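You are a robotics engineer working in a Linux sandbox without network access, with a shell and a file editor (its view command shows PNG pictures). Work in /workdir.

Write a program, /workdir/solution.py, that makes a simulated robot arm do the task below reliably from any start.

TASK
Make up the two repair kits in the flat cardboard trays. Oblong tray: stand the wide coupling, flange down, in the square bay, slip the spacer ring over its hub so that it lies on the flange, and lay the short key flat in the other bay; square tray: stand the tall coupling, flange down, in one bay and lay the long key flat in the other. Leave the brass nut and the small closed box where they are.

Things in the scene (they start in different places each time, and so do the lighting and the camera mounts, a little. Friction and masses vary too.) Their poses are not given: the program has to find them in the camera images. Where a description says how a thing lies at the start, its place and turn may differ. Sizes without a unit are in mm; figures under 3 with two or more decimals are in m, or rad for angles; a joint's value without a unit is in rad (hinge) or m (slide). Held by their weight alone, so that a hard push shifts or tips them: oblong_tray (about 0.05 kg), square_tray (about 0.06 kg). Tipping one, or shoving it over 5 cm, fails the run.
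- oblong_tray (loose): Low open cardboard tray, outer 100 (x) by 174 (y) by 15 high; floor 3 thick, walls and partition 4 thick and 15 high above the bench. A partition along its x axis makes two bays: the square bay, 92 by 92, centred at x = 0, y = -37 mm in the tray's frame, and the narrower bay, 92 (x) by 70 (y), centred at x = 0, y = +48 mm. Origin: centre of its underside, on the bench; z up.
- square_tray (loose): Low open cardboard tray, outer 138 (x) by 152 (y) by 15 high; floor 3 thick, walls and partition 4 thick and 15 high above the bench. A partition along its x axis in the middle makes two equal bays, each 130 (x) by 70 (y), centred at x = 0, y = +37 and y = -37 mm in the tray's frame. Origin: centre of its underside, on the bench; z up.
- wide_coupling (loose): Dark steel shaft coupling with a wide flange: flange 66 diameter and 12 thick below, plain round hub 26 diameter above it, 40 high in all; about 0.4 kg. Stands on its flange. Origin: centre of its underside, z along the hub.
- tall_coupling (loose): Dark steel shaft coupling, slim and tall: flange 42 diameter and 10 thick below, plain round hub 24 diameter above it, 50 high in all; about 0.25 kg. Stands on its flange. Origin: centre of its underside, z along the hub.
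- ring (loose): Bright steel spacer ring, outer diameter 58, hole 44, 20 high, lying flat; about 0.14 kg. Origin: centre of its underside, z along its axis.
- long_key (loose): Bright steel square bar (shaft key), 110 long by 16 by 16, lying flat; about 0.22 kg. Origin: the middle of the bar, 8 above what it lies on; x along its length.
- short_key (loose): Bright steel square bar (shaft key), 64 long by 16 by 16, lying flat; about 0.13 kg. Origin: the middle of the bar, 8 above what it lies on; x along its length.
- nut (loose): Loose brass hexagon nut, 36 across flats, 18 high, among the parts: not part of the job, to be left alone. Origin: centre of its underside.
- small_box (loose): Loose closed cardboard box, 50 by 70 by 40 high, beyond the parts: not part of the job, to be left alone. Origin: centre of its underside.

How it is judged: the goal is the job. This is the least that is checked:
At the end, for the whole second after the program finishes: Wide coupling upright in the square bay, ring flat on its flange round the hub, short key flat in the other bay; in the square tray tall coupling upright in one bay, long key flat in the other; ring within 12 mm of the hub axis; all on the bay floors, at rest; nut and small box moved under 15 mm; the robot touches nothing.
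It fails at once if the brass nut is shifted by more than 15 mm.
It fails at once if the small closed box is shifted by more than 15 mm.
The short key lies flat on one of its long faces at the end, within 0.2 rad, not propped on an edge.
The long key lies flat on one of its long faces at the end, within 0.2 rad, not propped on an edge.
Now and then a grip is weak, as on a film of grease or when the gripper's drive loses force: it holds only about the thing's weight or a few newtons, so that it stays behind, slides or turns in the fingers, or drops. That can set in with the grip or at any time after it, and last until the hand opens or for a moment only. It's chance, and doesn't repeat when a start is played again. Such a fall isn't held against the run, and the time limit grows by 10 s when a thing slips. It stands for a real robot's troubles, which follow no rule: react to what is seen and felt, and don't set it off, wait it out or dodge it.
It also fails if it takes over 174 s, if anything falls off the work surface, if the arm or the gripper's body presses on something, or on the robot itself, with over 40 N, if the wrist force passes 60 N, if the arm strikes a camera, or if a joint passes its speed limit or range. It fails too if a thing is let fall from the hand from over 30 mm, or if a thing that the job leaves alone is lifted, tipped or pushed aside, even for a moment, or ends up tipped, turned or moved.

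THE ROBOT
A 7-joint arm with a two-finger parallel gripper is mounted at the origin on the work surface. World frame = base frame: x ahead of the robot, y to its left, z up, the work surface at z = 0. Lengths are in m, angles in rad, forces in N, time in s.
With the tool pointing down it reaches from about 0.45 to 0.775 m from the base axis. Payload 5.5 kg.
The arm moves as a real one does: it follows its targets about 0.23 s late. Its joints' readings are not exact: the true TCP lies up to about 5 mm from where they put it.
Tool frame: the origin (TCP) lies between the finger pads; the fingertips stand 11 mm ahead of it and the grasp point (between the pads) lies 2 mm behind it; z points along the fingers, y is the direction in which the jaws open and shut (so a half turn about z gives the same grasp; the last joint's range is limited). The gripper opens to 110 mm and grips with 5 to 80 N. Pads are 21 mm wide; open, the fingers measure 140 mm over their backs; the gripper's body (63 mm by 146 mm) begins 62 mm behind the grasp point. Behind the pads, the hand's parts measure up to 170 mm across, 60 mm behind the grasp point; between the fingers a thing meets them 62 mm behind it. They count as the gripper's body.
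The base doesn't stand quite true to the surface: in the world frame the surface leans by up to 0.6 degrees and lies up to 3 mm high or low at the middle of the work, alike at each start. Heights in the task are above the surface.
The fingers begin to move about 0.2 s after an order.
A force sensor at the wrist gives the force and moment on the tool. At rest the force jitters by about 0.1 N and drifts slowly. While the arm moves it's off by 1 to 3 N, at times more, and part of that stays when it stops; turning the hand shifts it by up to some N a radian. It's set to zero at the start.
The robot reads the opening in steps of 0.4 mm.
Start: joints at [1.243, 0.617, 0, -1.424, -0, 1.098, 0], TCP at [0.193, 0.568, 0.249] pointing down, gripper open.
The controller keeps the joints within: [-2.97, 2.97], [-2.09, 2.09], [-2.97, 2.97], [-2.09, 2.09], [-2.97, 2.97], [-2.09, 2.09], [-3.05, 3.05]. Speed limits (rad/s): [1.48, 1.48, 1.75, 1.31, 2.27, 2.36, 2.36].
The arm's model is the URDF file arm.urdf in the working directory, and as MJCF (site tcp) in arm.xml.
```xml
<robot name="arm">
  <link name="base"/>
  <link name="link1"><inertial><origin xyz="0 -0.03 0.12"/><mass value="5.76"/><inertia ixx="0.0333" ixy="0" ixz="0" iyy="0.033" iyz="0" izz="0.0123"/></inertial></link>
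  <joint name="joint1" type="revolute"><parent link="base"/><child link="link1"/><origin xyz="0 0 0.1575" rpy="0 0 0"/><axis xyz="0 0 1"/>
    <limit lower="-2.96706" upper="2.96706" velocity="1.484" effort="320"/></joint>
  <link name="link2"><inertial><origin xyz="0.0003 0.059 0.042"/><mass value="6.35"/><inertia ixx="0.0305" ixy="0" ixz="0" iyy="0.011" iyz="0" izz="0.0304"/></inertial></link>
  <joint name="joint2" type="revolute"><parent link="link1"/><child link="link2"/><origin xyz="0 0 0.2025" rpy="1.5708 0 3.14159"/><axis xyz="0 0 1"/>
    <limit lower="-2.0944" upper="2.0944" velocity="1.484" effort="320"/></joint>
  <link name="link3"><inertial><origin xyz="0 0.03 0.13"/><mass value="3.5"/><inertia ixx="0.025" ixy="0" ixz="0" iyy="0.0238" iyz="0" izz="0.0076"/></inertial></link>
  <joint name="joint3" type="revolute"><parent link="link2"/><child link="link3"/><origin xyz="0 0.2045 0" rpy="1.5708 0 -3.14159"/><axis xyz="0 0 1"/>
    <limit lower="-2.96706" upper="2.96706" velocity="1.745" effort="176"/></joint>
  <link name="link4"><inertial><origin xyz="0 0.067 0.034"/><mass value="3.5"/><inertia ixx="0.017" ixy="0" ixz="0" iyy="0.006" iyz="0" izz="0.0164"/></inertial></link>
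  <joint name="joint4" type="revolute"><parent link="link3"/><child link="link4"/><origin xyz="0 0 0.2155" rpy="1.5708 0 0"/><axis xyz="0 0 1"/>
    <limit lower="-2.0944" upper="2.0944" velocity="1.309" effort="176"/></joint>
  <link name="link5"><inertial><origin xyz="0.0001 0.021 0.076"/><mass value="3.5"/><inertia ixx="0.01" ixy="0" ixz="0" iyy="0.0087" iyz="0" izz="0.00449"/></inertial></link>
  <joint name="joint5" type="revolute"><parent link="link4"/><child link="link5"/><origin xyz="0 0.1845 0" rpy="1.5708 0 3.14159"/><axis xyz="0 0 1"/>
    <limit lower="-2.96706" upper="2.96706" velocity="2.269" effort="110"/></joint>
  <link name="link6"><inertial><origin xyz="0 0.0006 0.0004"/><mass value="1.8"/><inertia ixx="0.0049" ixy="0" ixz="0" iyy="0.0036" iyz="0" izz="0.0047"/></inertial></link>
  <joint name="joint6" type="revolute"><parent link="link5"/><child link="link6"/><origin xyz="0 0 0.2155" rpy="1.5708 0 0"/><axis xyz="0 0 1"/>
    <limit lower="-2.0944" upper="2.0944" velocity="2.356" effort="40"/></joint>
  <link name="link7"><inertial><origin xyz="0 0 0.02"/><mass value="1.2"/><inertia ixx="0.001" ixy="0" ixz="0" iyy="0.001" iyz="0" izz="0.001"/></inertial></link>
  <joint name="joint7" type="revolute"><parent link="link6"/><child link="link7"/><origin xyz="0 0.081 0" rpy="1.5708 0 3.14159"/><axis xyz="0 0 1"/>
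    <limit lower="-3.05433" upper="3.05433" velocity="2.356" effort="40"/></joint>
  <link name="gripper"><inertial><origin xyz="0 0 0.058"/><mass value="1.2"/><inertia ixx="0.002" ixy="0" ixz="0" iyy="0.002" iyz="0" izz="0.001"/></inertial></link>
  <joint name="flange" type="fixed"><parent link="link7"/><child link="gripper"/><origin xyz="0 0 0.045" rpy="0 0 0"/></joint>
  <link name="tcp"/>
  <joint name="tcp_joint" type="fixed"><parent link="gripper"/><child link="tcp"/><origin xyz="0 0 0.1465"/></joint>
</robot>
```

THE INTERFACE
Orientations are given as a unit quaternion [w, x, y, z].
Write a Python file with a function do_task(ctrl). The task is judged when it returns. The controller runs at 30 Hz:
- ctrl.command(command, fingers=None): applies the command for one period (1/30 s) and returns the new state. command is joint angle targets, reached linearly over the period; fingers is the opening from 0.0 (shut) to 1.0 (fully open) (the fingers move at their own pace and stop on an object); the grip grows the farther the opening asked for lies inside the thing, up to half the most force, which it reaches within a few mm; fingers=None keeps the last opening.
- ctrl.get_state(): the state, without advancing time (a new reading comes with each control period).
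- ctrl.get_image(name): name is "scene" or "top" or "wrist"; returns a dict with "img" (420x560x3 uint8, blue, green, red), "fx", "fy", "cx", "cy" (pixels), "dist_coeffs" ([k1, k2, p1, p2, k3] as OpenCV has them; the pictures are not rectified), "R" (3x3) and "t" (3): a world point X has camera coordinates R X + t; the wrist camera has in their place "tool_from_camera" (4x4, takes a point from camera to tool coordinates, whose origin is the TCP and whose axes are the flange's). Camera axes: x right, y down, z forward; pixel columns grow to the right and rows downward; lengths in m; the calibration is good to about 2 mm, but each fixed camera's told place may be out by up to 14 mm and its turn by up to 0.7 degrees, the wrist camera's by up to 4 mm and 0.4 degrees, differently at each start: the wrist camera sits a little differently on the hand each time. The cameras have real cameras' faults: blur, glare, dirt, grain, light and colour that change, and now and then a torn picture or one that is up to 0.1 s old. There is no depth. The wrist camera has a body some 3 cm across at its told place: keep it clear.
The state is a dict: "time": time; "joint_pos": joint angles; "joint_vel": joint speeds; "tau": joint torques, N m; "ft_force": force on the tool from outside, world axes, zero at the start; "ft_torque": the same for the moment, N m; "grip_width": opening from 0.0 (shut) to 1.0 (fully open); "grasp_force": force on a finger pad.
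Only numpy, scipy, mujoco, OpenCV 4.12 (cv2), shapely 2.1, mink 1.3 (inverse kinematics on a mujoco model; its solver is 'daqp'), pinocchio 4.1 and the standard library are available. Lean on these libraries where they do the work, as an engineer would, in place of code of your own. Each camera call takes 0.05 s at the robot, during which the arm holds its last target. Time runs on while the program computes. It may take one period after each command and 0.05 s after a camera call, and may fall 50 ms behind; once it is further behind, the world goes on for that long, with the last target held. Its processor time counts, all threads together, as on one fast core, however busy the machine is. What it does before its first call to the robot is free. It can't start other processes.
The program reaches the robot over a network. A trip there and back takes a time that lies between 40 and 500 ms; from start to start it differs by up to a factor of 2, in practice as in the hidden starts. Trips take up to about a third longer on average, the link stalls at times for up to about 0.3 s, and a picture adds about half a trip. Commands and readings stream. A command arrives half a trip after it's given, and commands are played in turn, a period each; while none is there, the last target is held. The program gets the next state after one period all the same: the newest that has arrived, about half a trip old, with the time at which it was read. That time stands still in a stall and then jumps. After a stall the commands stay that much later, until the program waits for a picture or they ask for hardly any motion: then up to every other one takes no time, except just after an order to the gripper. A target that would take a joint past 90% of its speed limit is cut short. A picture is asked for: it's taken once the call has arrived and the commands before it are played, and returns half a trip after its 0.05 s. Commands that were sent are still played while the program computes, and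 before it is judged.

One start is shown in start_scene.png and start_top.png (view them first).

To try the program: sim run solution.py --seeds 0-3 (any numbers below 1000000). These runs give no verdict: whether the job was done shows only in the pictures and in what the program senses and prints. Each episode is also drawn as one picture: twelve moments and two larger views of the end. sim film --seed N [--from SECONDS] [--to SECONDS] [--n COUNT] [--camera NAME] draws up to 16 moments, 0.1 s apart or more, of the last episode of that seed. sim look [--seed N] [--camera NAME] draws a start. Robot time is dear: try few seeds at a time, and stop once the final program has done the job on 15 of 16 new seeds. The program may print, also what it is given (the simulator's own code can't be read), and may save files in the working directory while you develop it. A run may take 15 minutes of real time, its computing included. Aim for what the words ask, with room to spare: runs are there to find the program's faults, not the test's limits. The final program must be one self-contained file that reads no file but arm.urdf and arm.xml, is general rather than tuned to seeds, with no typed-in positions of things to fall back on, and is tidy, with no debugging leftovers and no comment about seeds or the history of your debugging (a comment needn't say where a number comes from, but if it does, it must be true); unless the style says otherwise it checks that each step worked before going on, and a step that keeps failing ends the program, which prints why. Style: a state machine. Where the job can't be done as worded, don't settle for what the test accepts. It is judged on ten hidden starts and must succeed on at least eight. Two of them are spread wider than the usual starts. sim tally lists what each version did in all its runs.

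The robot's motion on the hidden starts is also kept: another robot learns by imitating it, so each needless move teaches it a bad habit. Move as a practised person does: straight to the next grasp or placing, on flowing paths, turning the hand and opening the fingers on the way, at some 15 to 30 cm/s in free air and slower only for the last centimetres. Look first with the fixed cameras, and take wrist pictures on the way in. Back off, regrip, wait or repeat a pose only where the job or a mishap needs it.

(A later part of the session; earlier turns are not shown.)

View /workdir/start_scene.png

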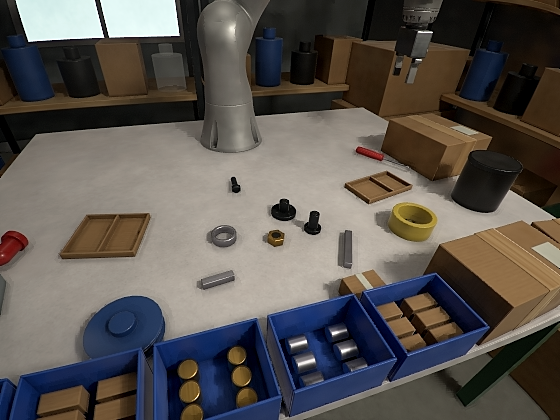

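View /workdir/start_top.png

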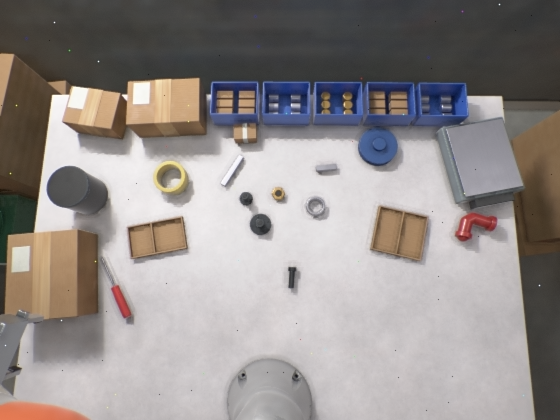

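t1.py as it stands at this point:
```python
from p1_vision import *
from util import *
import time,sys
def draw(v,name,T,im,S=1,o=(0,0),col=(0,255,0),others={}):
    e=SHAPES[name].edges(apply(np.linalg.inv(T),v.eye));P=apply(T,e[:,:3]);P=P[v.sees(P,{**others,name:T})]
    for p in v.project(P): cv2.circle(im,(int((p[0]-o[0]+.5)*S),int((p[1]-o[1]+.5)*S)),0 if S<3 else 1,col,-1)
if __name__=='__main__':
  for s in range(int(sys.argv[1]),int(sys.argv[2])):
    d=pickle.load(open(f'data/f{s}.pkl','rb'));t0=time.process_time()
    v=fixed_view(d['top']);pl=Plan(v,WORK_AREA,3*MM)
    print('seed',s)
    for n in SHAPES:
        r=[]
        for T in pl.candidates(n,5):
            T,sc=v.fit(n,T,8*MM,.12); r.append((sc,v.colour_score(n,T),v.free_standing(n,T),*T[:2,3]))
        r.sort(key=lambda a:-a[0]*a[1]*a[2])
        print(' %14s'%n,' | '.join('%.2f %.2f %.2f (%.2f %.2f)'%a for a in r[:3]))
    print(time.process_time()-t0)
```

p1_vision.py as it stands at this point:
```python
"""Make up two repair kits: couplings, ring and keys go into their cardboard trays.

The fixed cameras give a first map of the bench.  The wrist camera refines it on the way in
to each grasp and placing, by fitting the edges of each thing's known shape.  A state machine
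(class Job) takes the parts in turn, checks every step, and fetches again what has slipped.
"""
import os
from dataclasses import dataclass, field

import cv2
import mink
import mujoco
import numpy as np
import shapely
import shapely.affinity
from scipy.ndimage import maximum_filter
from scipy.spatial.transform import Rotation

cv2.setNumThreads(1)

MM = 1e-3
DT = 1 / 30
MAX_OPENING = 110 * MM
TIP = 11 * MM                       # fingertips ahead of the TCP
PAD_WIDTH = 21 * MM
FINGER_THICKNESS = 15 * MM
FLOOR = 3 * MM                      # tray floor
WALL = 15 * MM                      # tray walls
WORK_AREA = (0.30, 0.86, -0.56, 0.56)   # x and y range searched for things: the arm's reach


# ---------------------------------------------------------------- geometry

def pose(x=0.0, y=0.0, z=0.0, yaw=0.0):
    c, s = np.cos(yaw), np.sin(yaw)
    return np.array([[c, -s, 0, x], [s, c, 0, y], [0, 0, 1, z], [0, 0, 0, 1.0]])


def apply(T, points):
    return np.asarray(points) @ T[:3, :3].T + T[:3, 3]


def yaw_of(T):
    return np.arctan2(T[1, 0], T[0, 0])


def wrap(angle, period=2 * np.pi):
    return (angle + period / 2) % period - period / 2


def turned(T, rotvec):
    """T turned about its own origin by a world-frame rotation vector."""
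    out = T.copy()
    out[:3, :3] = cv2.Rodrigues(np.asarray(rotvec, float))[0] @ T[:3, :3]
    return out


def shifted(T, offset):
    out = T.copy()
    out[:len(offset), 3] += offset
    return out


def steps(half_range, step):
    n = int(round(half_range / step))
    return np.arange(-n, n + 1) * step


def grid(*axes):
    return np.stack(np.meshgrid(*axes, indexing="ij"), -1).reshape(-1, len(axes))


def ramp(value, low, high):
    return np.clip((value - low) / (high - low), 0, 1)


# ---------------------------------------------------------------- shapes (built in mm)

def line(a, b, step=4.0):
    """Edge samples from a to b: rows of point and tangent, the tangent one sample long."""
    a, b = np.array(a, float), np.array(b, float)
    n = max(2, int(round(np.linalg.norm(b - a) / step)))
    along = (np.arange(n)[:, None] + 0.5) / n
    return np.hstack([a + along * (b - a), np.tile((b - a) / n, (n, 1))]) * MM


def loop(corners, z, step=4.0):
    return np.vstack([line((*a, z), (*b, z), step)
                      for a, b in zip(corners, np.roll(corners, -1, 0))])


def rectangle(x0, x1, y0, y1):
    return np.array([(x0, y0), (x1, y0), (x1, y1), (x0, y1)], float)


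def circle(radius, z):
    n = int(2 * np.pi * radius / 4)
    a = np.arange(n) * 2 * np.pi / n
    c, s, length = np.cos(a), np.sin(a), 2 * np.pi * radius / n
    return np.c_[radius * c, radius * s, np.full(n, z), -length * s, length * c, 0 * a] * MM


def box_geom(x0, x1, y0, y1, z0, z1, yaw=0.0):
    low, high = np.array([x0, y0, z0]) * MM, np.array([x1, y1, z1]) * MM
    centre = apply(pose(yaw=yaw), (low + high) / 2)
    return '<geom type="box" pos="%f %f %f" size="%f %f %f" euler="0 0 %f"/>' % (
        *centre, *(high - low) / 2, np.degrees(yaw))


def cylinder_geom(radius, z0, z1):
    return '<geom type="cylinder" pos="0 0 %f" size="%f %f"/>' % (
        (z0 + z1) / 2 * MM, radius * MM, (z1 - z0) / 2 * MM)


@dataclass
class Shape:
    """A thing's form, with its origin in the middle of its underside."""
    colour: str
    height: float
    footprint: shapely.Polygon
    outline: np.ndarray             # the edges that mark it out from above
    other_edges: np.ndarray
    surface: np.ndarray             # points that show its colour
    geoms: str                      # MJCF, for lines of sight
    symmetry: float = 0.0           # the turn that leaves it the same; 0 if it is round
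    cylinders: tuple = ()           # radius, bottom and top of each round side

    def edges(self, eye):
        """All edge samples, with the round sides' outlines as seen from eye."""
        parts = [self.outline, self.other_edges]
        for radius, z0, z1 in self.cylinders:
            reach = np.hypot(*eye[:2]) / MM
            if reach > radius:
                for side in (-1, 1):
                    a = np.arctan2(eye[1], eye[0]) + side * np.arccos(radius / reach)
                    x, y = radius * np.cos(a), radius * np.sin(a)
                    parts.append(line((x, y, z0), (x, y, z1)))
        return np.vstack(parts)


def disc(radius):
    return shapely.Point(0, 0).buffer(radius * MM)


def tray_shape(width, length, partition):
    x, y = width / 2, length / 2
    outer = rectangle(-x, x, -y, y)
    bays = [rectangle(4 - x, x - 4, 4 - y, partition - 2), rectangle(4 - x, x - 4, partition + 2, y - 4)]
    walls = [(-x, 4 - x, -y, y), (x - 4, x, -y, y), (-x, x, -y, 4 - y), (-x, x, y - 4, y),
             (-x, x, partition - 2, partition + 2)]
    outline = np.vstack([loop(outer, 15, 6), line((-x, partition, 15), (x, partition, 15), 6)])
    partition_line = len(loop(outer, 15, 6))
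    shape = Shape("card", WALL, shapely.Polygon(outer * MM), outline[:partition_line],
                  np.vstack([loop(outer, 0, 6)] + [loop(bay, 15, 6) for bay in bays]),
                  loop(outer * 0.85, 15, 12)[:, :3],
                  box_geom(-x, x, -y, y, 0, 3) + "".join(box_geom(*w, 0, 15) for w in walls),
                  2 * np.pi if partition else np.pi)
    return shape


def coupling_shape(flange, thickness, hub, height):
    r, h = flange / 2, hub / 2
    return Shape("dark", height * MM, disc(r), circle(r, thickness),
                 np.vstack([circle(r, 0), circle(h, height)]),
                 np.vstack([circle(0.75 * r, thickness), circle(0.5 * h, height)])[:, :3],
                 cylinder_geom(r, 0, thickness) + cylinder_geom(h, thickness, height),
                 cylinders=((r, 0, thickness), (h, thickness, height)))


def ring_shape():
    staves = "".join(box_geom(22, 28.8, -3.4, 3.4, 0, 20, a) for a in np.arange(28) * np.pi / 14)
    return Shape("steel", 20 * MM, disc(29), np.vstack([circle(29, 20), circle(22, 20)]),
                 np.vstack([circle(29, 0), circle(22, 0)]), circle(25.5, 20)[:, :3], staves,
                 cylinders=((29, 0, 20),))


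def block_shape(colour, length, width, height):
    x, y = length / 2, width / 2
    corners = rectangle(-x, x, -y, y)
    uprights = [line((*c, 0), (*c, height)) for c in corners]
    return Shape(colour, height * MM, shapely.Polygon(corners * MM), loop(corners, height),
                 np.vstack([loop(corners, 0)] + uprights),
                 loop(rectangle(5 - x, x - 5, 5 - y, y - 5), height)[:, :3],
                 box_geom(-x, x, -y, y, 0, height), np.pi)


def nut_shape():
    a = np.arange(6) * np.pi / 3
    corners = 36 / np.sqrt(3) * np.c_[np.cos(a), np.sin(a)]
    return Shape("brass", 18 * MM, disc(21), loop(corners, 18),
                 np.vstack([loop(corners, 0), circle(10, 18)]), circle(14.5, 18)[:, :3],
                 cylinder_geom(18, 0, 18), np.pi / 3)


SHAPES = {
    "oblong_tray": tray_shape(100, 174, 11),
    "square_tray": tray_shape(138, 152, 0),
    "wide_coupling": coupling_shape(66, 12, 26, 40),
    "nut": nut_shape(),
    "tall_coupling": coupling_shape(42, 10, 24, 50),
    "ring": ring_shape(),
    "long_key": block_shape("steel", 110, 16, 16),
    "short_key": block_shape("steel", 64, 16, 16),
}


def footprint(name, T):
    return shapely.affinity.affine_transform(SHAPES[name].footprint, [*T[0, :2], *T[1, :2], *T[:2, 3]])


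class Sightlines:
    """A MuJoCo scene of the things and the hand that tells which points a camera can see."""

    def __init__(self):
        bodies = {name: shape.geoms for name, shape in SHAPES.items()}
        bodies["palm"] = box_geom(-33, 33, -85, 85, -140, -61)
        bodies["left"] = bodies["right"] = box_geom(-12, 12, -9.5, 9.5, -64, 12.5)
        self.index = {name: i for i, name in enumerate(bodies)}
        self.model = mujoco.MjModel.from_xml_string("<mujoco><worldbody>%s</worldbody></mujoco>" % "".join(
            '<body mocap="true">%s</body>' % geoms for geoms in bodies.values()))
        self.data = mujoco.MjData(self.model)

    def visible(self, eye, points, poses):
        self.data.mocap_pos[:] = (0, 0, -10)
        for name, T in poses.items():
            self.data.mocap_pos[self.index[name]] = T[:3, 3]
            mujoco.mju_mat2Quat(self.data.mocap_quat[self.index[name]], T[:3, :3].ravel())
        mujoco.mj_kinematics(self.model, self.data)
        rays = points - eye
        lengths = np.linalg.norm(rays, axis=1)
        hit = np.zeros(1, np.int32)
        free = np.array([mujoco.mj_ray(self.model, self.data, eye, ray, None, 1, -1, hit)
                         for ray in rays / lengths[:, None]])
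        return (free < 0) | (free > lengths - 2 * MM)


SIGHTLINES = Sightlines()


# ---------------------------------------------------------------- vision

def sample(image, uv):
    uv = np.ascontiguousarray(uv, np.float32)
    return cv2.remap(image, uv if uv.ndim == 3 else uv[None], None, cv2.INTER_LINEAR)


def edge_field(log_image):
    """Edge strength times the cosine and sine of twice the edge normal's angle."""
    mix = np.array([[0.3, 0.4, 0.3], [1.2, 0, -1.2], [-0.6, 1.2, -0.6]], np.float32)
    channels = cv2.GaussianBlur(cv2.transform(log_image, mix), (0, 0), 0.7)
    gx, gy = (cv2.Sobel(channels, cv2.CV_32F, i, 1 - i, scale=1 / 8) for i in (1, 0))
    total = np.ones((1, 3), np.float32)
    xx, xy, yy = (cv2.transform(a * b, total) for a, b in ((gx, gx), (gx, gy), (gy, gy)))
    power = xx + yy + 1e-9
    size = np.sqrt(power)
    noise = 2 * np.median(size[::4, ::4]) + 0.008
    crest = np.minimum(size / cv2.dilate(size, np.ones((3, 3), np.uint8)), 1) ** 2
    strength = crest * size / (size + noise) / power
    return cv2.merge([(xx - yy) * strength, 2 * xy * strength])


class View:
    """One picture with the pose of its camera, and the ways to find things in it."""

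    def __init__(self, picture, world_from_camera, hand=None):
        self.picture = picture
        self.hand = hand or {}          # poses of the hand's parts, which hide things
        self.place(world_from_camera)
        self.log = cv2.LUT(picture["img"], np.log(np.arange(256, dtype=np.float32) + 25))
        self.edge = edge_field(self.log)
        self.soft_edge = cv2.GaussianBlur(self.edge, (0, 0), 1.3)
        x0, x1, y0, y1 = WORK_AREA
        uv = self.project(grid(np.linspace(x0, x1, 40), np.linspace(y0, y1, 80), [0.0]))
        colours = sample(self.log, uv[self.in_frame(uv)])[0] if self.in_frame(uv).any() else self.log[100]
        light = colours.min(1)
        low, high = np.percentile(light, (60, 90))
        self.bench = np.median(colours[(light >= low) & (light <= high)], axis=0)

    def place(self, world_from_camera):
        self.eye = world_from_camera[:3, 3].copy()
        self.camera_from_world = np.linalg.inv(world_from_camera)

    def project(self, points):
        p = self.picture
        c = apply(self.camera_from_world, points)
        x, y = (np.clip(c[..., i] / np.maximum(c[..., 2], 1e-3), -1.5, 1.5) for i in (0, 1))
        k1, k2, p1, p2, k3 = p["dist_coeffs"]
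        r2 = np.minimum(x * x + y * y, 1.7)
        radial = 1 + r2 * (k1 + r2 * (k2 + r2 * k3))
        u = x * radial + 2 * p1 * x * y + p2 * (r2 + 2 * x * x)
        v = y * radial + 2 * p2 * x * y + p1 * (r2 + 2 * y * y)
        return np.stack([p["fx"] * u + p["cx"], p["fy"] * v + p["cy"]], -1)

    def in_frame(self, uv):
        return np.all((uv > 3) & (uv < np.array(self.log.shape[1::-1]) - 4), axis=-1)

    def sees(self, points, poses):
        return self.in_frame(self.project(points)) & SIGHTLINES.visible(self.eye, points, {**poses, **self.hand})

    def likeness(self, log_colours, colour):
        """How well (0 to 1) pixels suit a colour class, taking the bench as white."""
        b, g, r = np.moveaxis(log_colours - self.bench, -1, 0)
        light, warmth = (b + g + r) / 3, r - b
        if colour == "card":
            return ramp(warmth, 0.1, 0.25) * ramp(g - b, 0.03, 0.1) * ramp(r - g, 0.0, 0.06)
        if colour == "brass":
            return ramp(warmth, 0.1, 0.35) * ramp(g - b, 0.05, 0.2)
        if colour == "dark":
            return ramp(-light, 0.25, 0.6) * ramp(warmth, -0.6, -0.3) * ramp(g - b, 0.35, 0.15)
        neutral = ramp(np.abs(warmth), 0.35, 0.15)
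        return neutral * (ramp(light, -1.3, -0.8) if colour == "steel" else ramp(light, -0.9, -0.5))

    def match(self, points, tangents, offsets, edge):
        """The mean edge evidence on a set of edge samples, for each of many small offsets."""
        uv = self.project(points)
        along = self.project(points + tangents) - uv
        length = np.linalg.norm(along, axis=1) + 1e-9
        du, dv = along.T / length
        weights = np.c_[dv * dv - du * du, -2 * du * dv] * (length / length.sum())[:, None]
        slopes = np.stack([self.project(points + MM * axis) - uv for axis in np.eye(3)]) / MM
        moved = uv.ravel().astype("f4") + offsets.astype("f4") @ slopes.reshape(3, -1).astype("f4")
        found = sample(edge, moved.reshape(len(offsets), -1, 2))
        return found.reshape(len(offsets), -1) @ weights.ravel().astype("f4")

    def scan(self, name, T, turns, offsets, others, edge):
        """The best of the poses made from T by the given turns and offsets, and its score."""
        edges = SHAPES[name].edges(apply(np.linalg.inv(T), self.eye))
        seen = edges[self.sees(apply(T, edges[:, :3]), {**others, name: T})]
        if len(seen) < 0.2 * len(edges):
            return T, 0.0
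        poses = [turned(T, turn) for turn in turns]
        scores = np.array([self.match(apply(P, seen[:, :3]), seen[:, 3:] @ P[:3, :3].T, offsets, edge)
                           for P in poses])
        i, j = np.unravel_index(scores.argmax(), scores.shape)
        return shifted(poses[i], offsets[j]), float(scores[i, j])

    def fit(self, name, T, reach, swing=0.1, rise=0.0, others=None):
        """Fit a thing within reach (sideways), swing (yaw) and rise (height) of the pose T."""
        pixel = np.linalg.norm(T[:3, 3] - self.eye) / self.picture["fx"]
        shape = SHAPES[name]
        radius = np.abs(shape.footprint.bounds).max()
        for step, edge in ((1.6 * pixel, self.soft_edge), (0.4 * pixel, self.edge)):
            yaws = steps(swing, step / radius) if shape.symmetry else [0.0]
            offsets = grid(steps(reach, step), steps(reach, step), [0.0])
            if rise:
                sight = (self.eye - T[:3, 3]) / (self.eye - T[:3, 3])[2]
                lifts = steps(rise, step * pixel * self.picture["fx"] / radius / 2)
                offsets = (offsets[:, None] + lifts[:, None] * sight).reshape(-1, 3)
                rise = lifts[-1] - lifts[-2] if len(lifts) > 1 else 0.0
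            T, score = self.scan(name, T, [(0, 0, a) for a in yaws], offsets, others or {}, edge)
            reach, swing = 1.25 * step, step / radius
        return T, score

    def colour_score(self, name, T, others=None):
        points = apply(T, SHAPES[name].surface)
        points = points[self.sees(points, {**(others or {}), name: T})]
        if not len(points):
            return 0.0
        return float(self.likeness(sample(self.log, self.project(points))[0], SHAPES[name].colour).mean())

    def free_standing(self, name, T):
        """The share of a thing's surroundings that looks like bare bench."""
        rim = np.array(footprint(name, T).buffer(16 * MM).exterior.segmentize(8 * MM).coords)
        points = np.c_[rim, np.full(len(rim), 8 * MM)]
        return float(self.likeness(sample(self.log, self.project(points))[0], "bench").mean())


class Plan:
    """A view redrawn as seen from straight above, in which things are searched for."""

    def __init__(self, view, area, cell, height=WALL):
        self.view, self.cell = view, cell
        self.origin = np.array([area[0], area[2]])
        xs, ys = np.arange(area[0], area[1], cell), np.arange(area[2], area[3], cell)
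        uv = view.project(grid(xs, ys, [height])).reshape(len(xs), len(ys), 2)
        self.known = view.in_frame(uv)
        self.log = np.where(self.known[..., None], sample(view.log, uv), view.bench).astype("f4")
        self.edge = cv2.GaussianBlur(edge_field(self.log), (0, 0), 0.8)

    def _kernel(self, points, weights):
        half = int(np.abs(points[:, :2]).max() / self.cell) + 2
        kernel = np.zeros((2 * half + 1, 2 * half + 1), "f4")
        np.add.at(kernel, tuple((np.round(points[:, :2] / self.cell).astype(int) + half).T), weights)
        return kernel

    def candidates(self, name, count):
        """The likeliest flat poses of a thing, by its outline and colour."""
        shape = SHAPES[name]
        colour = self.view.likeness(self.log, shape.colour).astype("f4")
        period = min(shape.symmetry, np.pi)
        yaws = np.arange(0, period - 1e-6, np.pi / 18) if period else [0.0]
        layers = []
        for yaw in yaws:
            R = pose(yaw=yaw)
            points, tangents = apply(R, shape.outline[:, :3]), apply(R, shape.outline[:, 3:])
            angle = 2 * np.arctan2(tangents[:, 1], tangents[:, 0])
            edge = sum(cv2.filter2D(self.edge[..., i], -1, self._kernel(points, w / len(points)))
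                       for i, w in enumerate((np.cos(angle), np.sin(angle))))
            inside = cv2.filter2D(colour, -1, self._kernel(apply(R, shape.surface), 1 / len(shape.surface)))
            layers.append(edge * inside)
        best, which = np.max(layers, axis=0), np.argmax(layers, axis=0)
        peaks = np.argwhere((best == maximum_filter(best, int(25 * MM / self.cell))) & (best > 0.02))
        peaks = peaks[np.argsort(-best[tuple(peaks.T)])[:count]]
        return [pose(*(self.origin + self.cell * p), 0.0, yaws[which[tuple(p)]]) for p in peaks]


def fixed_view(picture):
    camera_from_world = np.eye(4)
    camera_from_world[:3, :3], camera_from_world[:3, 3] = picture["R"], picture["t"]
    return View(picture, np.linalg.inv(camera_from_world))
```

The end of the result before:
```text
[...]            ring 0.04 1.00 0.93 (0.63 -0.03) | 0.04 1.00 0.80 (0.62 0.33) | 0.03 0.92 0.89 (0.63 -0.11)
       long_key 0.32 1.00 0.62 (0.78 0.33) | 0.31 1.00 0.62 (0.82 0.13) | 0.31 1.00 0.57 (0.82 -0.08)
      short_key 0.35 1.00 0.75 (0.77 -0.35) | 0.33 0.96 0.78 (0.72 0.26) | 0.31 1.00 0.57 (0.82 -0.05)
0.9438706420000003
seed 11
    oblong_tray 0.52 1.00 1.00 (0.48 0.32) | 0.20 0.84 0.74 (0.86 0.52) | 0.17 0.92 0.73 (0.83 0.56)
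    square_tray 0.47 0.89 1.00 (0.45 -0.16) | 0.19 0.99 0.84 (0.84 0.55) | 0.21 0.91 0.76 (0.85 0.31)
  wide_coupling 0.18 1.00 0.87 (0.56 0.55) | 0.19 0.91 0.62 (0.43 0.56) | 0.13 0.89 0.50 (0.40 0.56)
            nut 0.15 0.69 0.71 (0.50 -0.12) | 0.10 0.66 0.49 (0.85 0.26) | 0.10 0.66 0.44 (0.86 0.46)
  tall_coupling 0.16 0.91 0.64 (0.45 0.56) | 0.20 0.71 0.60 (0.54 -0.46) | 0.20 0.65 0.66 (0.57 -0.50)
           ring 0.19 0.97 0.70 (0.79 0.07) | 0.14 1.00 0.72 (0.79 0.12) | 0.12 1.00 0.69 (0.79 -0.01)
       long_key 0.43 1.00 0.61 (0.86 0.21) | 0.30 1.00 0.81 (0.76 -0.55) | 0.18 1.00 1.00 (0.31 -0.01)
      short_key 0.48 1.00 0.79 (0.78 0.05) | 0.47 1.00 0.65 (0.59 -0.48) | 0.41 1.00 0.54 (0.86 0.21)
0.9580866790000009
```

```bash
cd /workdir; python - <<'E'
s=open('p1_vision.py').read()
s=s.replace("(np.cos(angle), np.sin(angle))))","(np.cos(angle), -np.sin(angle))))")
s=s.replace("""    outline = np.vstack([loop(outer, 15, 6), line((-x, partition, 15), (x, partition, 15), 6)])
    partition_line = len(loop(outer, 15, 6))
    shape = Shape("card", WALL, shapely.Polygon(outer * MM), outline[:partition_line],
                  np.vstack([loop(outer, 0, 6)] + [loop(bay, 15, 6) for bay in bays]),
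                  loop(outer * 0.85, 15, 12)[:, :3],
                  box_geom(-x, x, -y, y, 0, 3) + "".join(box_geom(*w, 0, 15) for w in walls),
                  2 * np.pi if partition else np.pi)
    return shape
""","""    return Shape("card", WALL, shapely.Polygon(outer * MM), loop(outer, 15, 6),
                 np.vstack([loop(outer, 0, 6)] + [loop(bay, 15, 6) for bay in bays]),
                 loop(outer * 0.85, 15, 12)[:, :3],
                 box_geom(-x, x, -y, y, 0, 3) + "".join(box_geom(*w, 0, 15) for w in walls),
                 2 * np.pi if partition else np.pi)
""")
s=s.replace('''    def edges(self, eye):''','''    def __post_init__(self):
        rim = np.array(self.footprint.buffer(16 * MM, quad_segs=2).exterior.segmentize(8 * MM).coords)
        self.surroundings = np.c_[rim, np.full(len(rim), 8 * MM)]

    def edges(self, eye):''')
s=s.replace('''        rim = np.array(footprint(name, T).buffer(16 * MM).exterior.segmentize(8 * MM).coords)
        points = np.c_[rim, np.full(len(rim), 8 * MM)]
''','''        points = apply(T, SHAPES[name].surroundings)
''')
s=s.replace('''            layers.append(edge * inside)''','''            around = cv2.filter2D(self.bare, -1, self._kernel(apply(R, shape.surroundings), 1 / len(shape.surroundings)))
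            layers.append(edge * inside * around ** 2)''')
s=s.replace('''(0, 0), 0.8)
''','''(0, 0), 0.8)
        self.bare = view.likeness(self.log, "bench").astype("f4")
''')
open('p1_vision.py','w').write(s)
E
python t1.py 0 24 | grep -v tray | awk -F'|' '{print $1,"|",$2}'
```

```text
seed 0 | 
  wide_coupling 0.59 0.91 1.00 (0.46 0.05)  |  0.21 0.99 0.94 (0.59 0.56) 
            nut 0.46 0.21 1.00 (0.54 -0.01)  |  0.23 0.55 0.75 (0.79 0.08) 
  tall_coupling 0.53 0.96 1.00 (0.70 0.14)  |  0.36 1.00 0.80 (0.58 -0.43) 
           ring 0.41 1.00 1.00 (0.70 -0.05)  |  0.29 1.00 1.00 (0.54 -0.02) 
       long_key 0.41 1.00 0.90 (0.53 0.55)  |  0.30 1.00 1.00 (0.76 -0.53) 
      short_key 0.47 1.00 1.00 (0.70 -0.14)  |  0.55 0.82 1.00 (0.35 0.04) 
1.20059724 | 
seed 1 | 
  wide_coupling 0.58 1.00 1.00 (0.70 0.09)  |  0.41 0.32 1.00 (0.51 0.04) 
            nut 0.66 0.91 1.00 (0.56 -0.01)  |  0.24 0.48 0.77 (0.76 -0.01) 
  tall_coupling 0.56 1.00 1.00 (0.49 0.17)  |  0.62 0.63 1.00 (0.56 -0.01) 
           ring 0.38 1.00 1.00 (0.51 0.04)  |  0.33 0.90 1.00 (0.56 -0.02) 
       long_key 0.40 1.00 1.00 (0.59 -0.14)  |  0.37 1.00 1.00 (0.60 -0.10) 
      short_key 0.60 1.00 1.00 (0.35 -0.03)  |  0.44 1.00 1.00 (0.65 0.16) 
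1.117481249 | 
seed 2 | 
  wide_coupling 0.57 1.00 1.00 (0.71 -0.11)  |  0.36 0.48 1.00 (0.59 0.13) 
            nut 0.52 1.00 1.00 (0.57 -0.04)  |  0.19 0.87 0.70 (0.75 0.40) 
  tall_coupling 0.49 1.00 1.00 (0.73 0.01)  |  0.34 1.00 0.79 (0.60 -0.39) 
           ring 0.31 1.00 1.00 (0.60 0.14)  |  0.32 0.82 1.00 (0.57 -0.04) 
       long_key 0.44 1.00 1.00 (0.56 -0.19)  |  0.24 1.00 1.00 (0.69 -0.53) 
      short_key 0.43 1.00 1.00 (0.56 -0.16)  |  0.42 1.00 0.98 (0.37 -0.02) 
1.105742755 | 
seed 3 | 
  wide_coupling 0.60 1.00 1.00 (0.39 0.17)  |  0.20 1.00 0.89 (0.57 0.55) 
            nut 0.55 1.00 1.00 (0.56 -0.02)  |  0.40 0.49 1.00 (0.62 0.13) 
  tall_coupling 0.49 0.69 1.00 (0.62 0.13)  |  0.33 0.85 0.81 (0.37 0.15) 
           ring 0.36 1.00 1.00 (0.66 -0.12)  |  0.35 0.82 1.00 (0.56 -0.03) 
       long_key 0.48 1.00 1.00 (0.68 -0.01)  |  0.39 1.00 1.00 (0.76 0.20) 
      short_key 0.50 1.00 1.00 (0.47 -0.00)  |  0.57 0.72 1.00 (0.30 0.02) 
1.107650456 | 
seed 4 | 
  wide_coupling 0.63 0.97 1.00 (0.57 0.02)  |  0.19 0.77 1.00 (0.31 0.04) 
            nut 0.61 1.00 1.00 (0.55 -0.10)  |  0.15 0.82 0.80 (0.64 0.31) 
  tall_coupling 0.53 1.00 1.00 (0.65 0.16)  |  0.32 0.91 0.82 (0.54 -0.42) 
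           ring 0.41 1.00 1.00 (0.47 -0.03)  |  0.34 1.00 1.00 (0.55 -0.10) 
       long_key 0.30 1.00 1.00 (0.62 -0.54)  |  0.29 1.00 0.99 (0.73 -0.51) 
      short_key 0.36 1.00 1.00 (0.64 -0.03)  |  0.23 1.00 1.00 (0.60 -0.54) 
1.0944274710000004 | 
seed 5 | 
  wide_coupling 0.62 1.00 1.00 (0.66 -0.09)  |  0.40 0.41 1.00 (0.59 0.01) 
            nut 0.63 0.96 1.00 (0.52 -0.04)  |  0.29 0.56 0.83 (0.77 0.03) 
  tall_coupling 0.54 1.00 1.00 (0.42 -0.13)  |  0.35 1.00 0.82 (0.63 -0.41) 
           ring 0.44 1.00 1.00 (0.59 0.01)  |  0.33 1.00 1.00 (0.52 -0.04) 
       long_key 0.43 1.00 1.00 (0.48 0.06)  |  0.30 1.00 0.97 (0.74 -0.52) 
      short_key 0.57 0.74 1.00 (0.33 -0.00)  |  0.40 1.00 1.00 (0.69 0.14) 
1.1306557450000003 | 
seed 6 | 
  wide_coupling 0.56 1.00 1.00 (0.65 0.15)  |  0.25 0.75 0.83 (0.66 -0.42) 
            nut 0.59 0.95 1.00 (0.58 0.03)  |  0.23 0.97 0.62 (0.55 -0.21) 
  tall_coupling 0.53 1.00 1.00 (0.51 0.05)  |  0.37 1.00 0.84 (0.65 -0.42) 
           ring 0.29 1.00 1.00 (0.51 0.05)  |  0.28 1.00 1.00 (0.57 -0.09) 
       long_key 0.34 1.00 1.00 (0.43 -0.17)  |  0.24 1.00 0.99 (0.75 -0.52) 
      short_key 0.33 1.00 1.00 (0.43 -0.15)  |  0.19 1.00 0.99 (0.78 -0.52) 
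1.1581385750000006 | 
seed 7 | 
  wide_coupling 0.55 0.99 1.00 (0.63 0.09)  |  0.34 0.52 1.00 (0.67 0.16) 
            nut 0.58 1.00 1.00 (0.54 0.01)  |  0.19 0.94 0.60 (0.81 0.23) 
  tall_coupling 0.51 1.00 1.00 (0.63 -0.20)  |  0.35 1.00 0.93 (0.61 0.09) 
           ring 0.35 0.97 1.00 (0.54 0.01)  |  0.32 1.00 1.00 (0.61 0.08) 
       long_key 0.64 1.00 1.00 (0.45 0.07)  |  0.29 1.00 1.00 (0.79 -0.23) 
      short_key 0.58 1.00 1.00 (0.45 0.05)  |  0.57 1.00 1.00 (0.45 0.05) 
1.1356824550000013 | 
seed 8 | 
  wide_coupling 0.61 1.00 1.00 (0.70 0.06)  |  0.24 0.82 0.83 (0.57 -0.44) 
            nut 0.57 1.00 1.00 (0.53 -0.07)  |  0.25 0.76 0.63 (0.45 -0.18) 
  tall_coupling 0.57 1.00 1.00 (0.58 -0.02)  |  0.32 0.86 0.80 (0.56 -0.44) 
           ring 0.42 1.00 1.00 (0.46 0.04)  |  0.36 1.00 1.00 (0.53 -0.07) 
       long_key 0.42 1.00 1.00 (0.63 -0.06)  |  0.31 1.00 0.83 (0.64 -0.57) 
      short_key 0.51 0.77 1.00 (0.36 -0.06)  |  0.38 1.00 1.00 (0.64 -0.04) 
1.1048865550000002 | 
seed 9 | 
  wide_coupling 0.55 1.00 1.00 (0.47 -0.16)  |  0.17 0.99 0.88 (0.61 0.55) 
            nut 0.44 0.91 1.00 (0.60 -0.01)  |  0.16 0.93 0.76 (0.73 0.37) 
  tall_coupling 0.49 0.98 1.00 (0.62 0.07)  |  0.25 1.00 0.75 (0.46 -0.15) 
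           ring 0.27 1.00 1.00 (0.45 0.04)  |  0.32 0.85 1.00 (0.47 -0.16) 
       long_key 0.34 1.00 1.00 (0.69 -0.09)  |  0.34 1.00 1.00 (0.69 -0.09) 
      short_key 0.49 0.81 1.00 (0.34 0.00)  |  0.31 1.00 1.00 (0.67 -0.08) 
1.1242493419999988 | 
seed 10 | 
  wide_coupling 0.60 1.00 1.00 (0.45 0.03)  |  0.44 0.39 1.00 (0.57 -0.12) 
            nut 0.59 1.00 1.00 (0.57 -0.03)  |  0.12 0.80 0.80 (0.67 0.30) 
  tall_coupling 0.53 1.00 1.00 (0.68 -0.11)  |  0.29 0.98 0.82 (0.57 -0.45) 
           ring 0.35 1.00 1.00 (0.57 -0.03)  |  0.33 1.00 1.00 (0.57 -0.12) 
       long_key 0.34 1.00 1.00 (0.63 0.05)  |  0.34 1.00 0.88 (0.76 -0.56) 
      short_key 0.54 0.88 1.00 (0.34 -0.00)  |  0.34 1.00 1.00 (0.64 -0.20) 
1.1209932719999998 | 
seed 11 | 
  wide_coupling 0.63 1.00 1.00 (0.55 0.09)  |  0.18 1.00 0.86 (0.57 0.55) 
            nut 0.57 0.49 1.00 (0.71 0.00)  |  0.16 0.70 0.71 (0.50 -0.12) 
  tall_coupling 0.48 0.76 1.00 (0.68 0.11)  |  0.26 1.00 0.88 (0.54 0.09) 
           ring 0.41 1.00 1.00 (0.43 0.01)  |  0.34 1.00 1.00 (0.55 0.09) 
       long_key 0.29 1.00 1.00 (0.63 -0.57)  |  0.27 1.00 1.00 (0.30 -0.01) 
      short_key 0.47 1.00 1.00 (0.32 -0.02)  |  0.28 1.00 1.00 (0.61 -0.57) 
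1.1262958130000005 | 
seed 12 | 
  wide_coupling 0.59 1.00 1.00 (0.67 0.08)  |  0.37 0.46 1.00 (0.59 0.01) 
            nut 0.57 1.00 1.00 (0.53 -0.04)  |  0.14 0.92 0.75 (0.69 0.31) 
  tall_coupling 0.54 1.00 1.00 (0.65 0.18)  |  0.57 0.35 1.00 (0.53 -0.04) 
           ring 0.36 1.00 1.00 (0.53 -0.03)  |  0.34 1.00 1.00 (0.60 0.00) 
       long_key 0.40 1.00 1.00 (0.59 -0.21)  |  0.33 1.00 0.92 (0.75 -0.50) 
      short_key 0.49 1.00 0.97 (0.30 0.03)  |  0.32 1.00 1.00 (0.58 -0.22) 
1.1177810790000002 | 
seed 13 | 
  wide_coupling 0.59 1.00 1.00 (0.47 -0.06)  |  0.30 0.52 0.77 (0.81 0.04) 
            nut 0.52 0.85 1.00 (0.63 0.01)  |  0.24 0.49 0.80 (0.79 0.04) 
  tall_coupling 0.49 0.97 1.00 (0.65 0.13)  |  0.33 1.00 0.81 (0.64 -0.42) 
           ring 0.34 1.00 1.00 (0.63 0.01)  |  0.29 1.00 1.00 (0.53 0.07) 
       long_key 0.38 1.00 1.00 (0.68 -0.12)  |  0.27 1.00 1.00 (0.68 -0.13) 
      short_key 0.47 0.89 1.00 (0.34 -0.01)  |  0.38 1.00 1.00 (0.68 -0.12) 
1.112191176999998 | 
seed 14 | 
  wide_coupling 0.61 1.00 1.00 (0.52 0.10)  |  0.24 0.71 0.85 (0.48 -0.45) 
            nut 0.56 0.89 1.00 (0.58 0.01)  |  0.16 0.84 0.70 (0.64 0.45) 
  tall_coupling 0.54 1.00 1.00 (0.41 -0.11)  |  0.25 0.98 0.80 (0.49 -0.45) 
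           ring 0.34 1.00 1.00 (0.64 0.11)  |  0.33 1.00 1.00 (0.58 0.01) 
       long_key 0.35 1.00 1.00 (0.69 -0.14)  |  0.35 1.00 1.00 (0.69 -0.14) 
      short_key 0.32 1.00 1.00 (0.62 -0.08)  |  0.30 1.00 1.00 (0.67 -0.15) 
1.1442547999999988 | 
seed 15 | 
  wide_coupling 0.62 1.00 1.00 (0.48 0.04)  |  0.33 0.51 1.00 (0.62 0.05) 
            nut 0.56 1.00 1.00 (0.65 -0.04)  |  0.21 0.55 0.83 (0.77 0.10) 
  tall_coupling 0.59 1.00 1.00 (0.57 -0.03)  |  0.52 0.38 1.00 (0.65 -0.04) 
           ring 0.35 1.00 1.00 (0.65 -0.04)  |  0.32 1.00 1.00 (0.62 0.05) 
       long_key 0.48 1.00 1.00 (0.64 -0.12)  |  0.34 1.00 0.97 (0.64 -0.54) 
      short_key 0.44 1.00 1.00 (0.62 -0.12)  |  0.42 1.00 1.00 (0.63 -0.12) 
1.14747865 | 
seed 16 | 
  wide_coupling 0.58 1.00 1.00 (0.57 -0.23)  |  0.38 0.34 1.00 (0.49 -0.04) 
            nut 0.53 0.97 1.00 (0.61 -0.02)  |  0.14 0.85 0.76 (0.65 0.31) 
  tall_coupling 0.54 1.00 1.00 (0.57 0.07)  |  0.32 0.86 0.81 (0.56 -0.41) 
           ring 0.34 1.00 1.00 (0.61 -0.02)  |  0.32 1.00 1.00 (0.49 -0.04) 
       long_key 0.34 1.00 1.00 (0.62 0.24)  |  0.32 1.00 1.00 (0.62 0.24) 
      short_key 0.56 0.67 1.00 (0.36 -0.09)  |  0.30 1.00 1.00 (0.63 0.22) 
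1.1019973430000007 | 
seed 17 | 
  wide_coupling 0.60 1.00 1.00 (0.69 -0.07)  |  0.51 0.43 1.00 (0.45 0.03) 
            nut 0.58 0.94 1.00 (0.67 0.10)  |  0.29 0.64 0.81 (0.75 0.05) 
  tall_coupling 0.56 1.00 1.00 (0.58 -0.12)  |  0.36 1.00 0.80 (0.56 -0.40) 
           ring 0.42 1.00 1.00 (0.44 0.03)  |  0.38 1.00 1.00 (0.67 0.10) 
       long_key 0.35 1.00 1.00 (0.57 -0.03)  |  0.30 1.00 0.96 (0.69 0.55) 
      short_key 0.53 1.00 1.00 (0.57 0.04)  |  0.37 1.00 1.00 (0.69 0.54) 
1.0901192590000015 | 
seed 18 | 
  wide_coupling 0.58 1.00 1.00 (0.49 -0.05)  |  0.21 1.00 0.72 (0.60 0.55) 
            nut 0.61 0.98 1.00 (0.59 0.00)  |  0.20 0.86 0.61 (0.82 0.24) 
  tall_coupling 0.51 1.00 1.00 (0.69 0.01)  |  0.34 0.95 0.84 (0.61 -0.44) 
           ring 0.37 1.00 1.00 (0.68 -0.13)  |  0.36 0.98 1.00 (0.48 -0.05) 
       long_key 0.44 1.00 1.00 (0.47 0.07)  |  0.26 1.00 0.98 (0.72 -0.51) 
      short_key 0.54 0.87 1.00 (0.34 -0.03)  |  0.42 1.00 1.00 (0.45 0.06) 
1.0729736820000007 | 
seed 19 | 
  wide_coupling 0.66 1.00 1.00 (0.57 -0.12)  |  0.38 0.38 1.00 (0.71 -0.07) 
            nut 0.55 1.00 1.00 (0.54 -0.02)  |  0.17 0.90 0.57 (0.47 0.57) 
  tall_coupling 0.56 1.00 1.00 (0.61 0.22)  |  0.36 0.85 0.82 (0.62 -0.39) 
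           ring 0.41 1.00 1.00 (0.71 -0.07)  |  0.36 1.00 1.00 (0.54 -0.02) 
       long_key 0.39 1.00 1.00 (0.63 0.03)  |  0.34 1.00 0.95 (0.65 -0.53) 
      short_key 0.51 0.92 1.00 (0.37 -0.01)  |  0.43 1.00 1.00 (0.63 0.01) 
1.0671532890000002 | 
seed 20 | 
  wide_coupling 0.65 1.00 1.00 (0.61 -0.01)  |  0.41 0.61 1.00 (0.54 -0.14) 
            nut 0.61 0.98 1.00 (0.52 -0.05)  |  0.18 0.77 0.65 (0.82 0.23) 
  tall_coupling 0.55 1.00 0.98 (0.44 0.02)  |  0.58 0.76 1.00 (0.52 -0.05) 
           ring 0.43 0.99 1.00 (0.54 -0.14)  |  0.34 1.00 1.00 (0.52 -0.05) 
       long_key 0.38 1.00 1.00 (0.62 -0.16)  |  0.32 1.00 0.88 (0.72 -0.56) 
      short_key 0.51 0.93 1.00 (0.34 0.06)  |  0.33 1.00 1.00 (0.63 -0.18) 
1.078458603999998 | 
seed 21 | 
  wide_coupling 0.54 0.97 1.00 (0.55 0.17)  |  0.40 0.50 1.00 (0.55 -0.01) 
            nut 0.62 1.00 1.00 (0.45 -0.02)  |  0.16 0.76 0.81 (0.68 0.32) 
  tall_coupling 0.51 0.88 1.00 (0.66 0.22)  |  0.34 0.99 0.92 (0.54 0.16) 
           ring 0.39 1.00 1.00 (0.44 -0.02)  |  0.38 1.00 1.00 (0.55 -0.01) 
       long_key 0.33 1.00 0.94 (0.65 -0.53)  |  0.32 1.00 0.94 (0.74 -0.52) 
      short_key 0.36 1.00 1.00 (0.72 0.10)  |  0.28 1.00 0.94 (0.62 -0.54) 
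1.0877389390000012 | 
seed 22 | 
  wide_coupling 0.54 0.99 1.00 (0.62 -0.01)  |  0.33 0.39 1.00 (0.64 0.09) 
            nut 0.58 0.99 1.00 (0.54 -0.04)  |  0.23 0.42 0.70 (0.79 0.02) 
  tall_coupling 0.52 1.00 1.00 (0.63 -0.22)  |  0.31 0.85 0.87 (0.60 -0.02) 
           ring 0.30 1.00 1.00 (0.63 0.09)  |  0.33 0.89 1.00 (0.53 -0.04) 
       long_key 0.49 1.00 1.00 (0.48 -0.13)  |  0.38 1.00 1.00 (0.74 0.23) 
      short_key 0.46 1.00 1.00 (0.48 -0.13)  |  0.44 1.00 1.00 (0.49 -0.12) 
1.091034238999999 | 
seed 23 | 
  wide_coupling 0.59 1.00 1.00 (0.62 0.24)  |  0.43 0.39 1.00 (0.53 -0.03) 
            nut 0.53 0.98 1.00 (0.62 0.02)  |  0.20 0.60 0.80 (0.77 0.04) 
  tall_coupling 0.50 0.98 1.00 (0.68 0.03)  |  0.26 0.99 0.84 (0.62 0.25) 
           ring 0.36 1.00 1.00 (0.53 -0.03)  |  0.35 1.00 1.00 (0.61 0.02) 
       long_key 0.50 1.00 1.00 (0.62 -0.15)  |  0.48 1.00 0.97 (0.82 -0.20) 
      short_key 0.46 1.00 1.00 (0.62 -0.13)  |  0.41 1.00 1.00 (0.62 -0.17) 
1.0796535449999993 |
```

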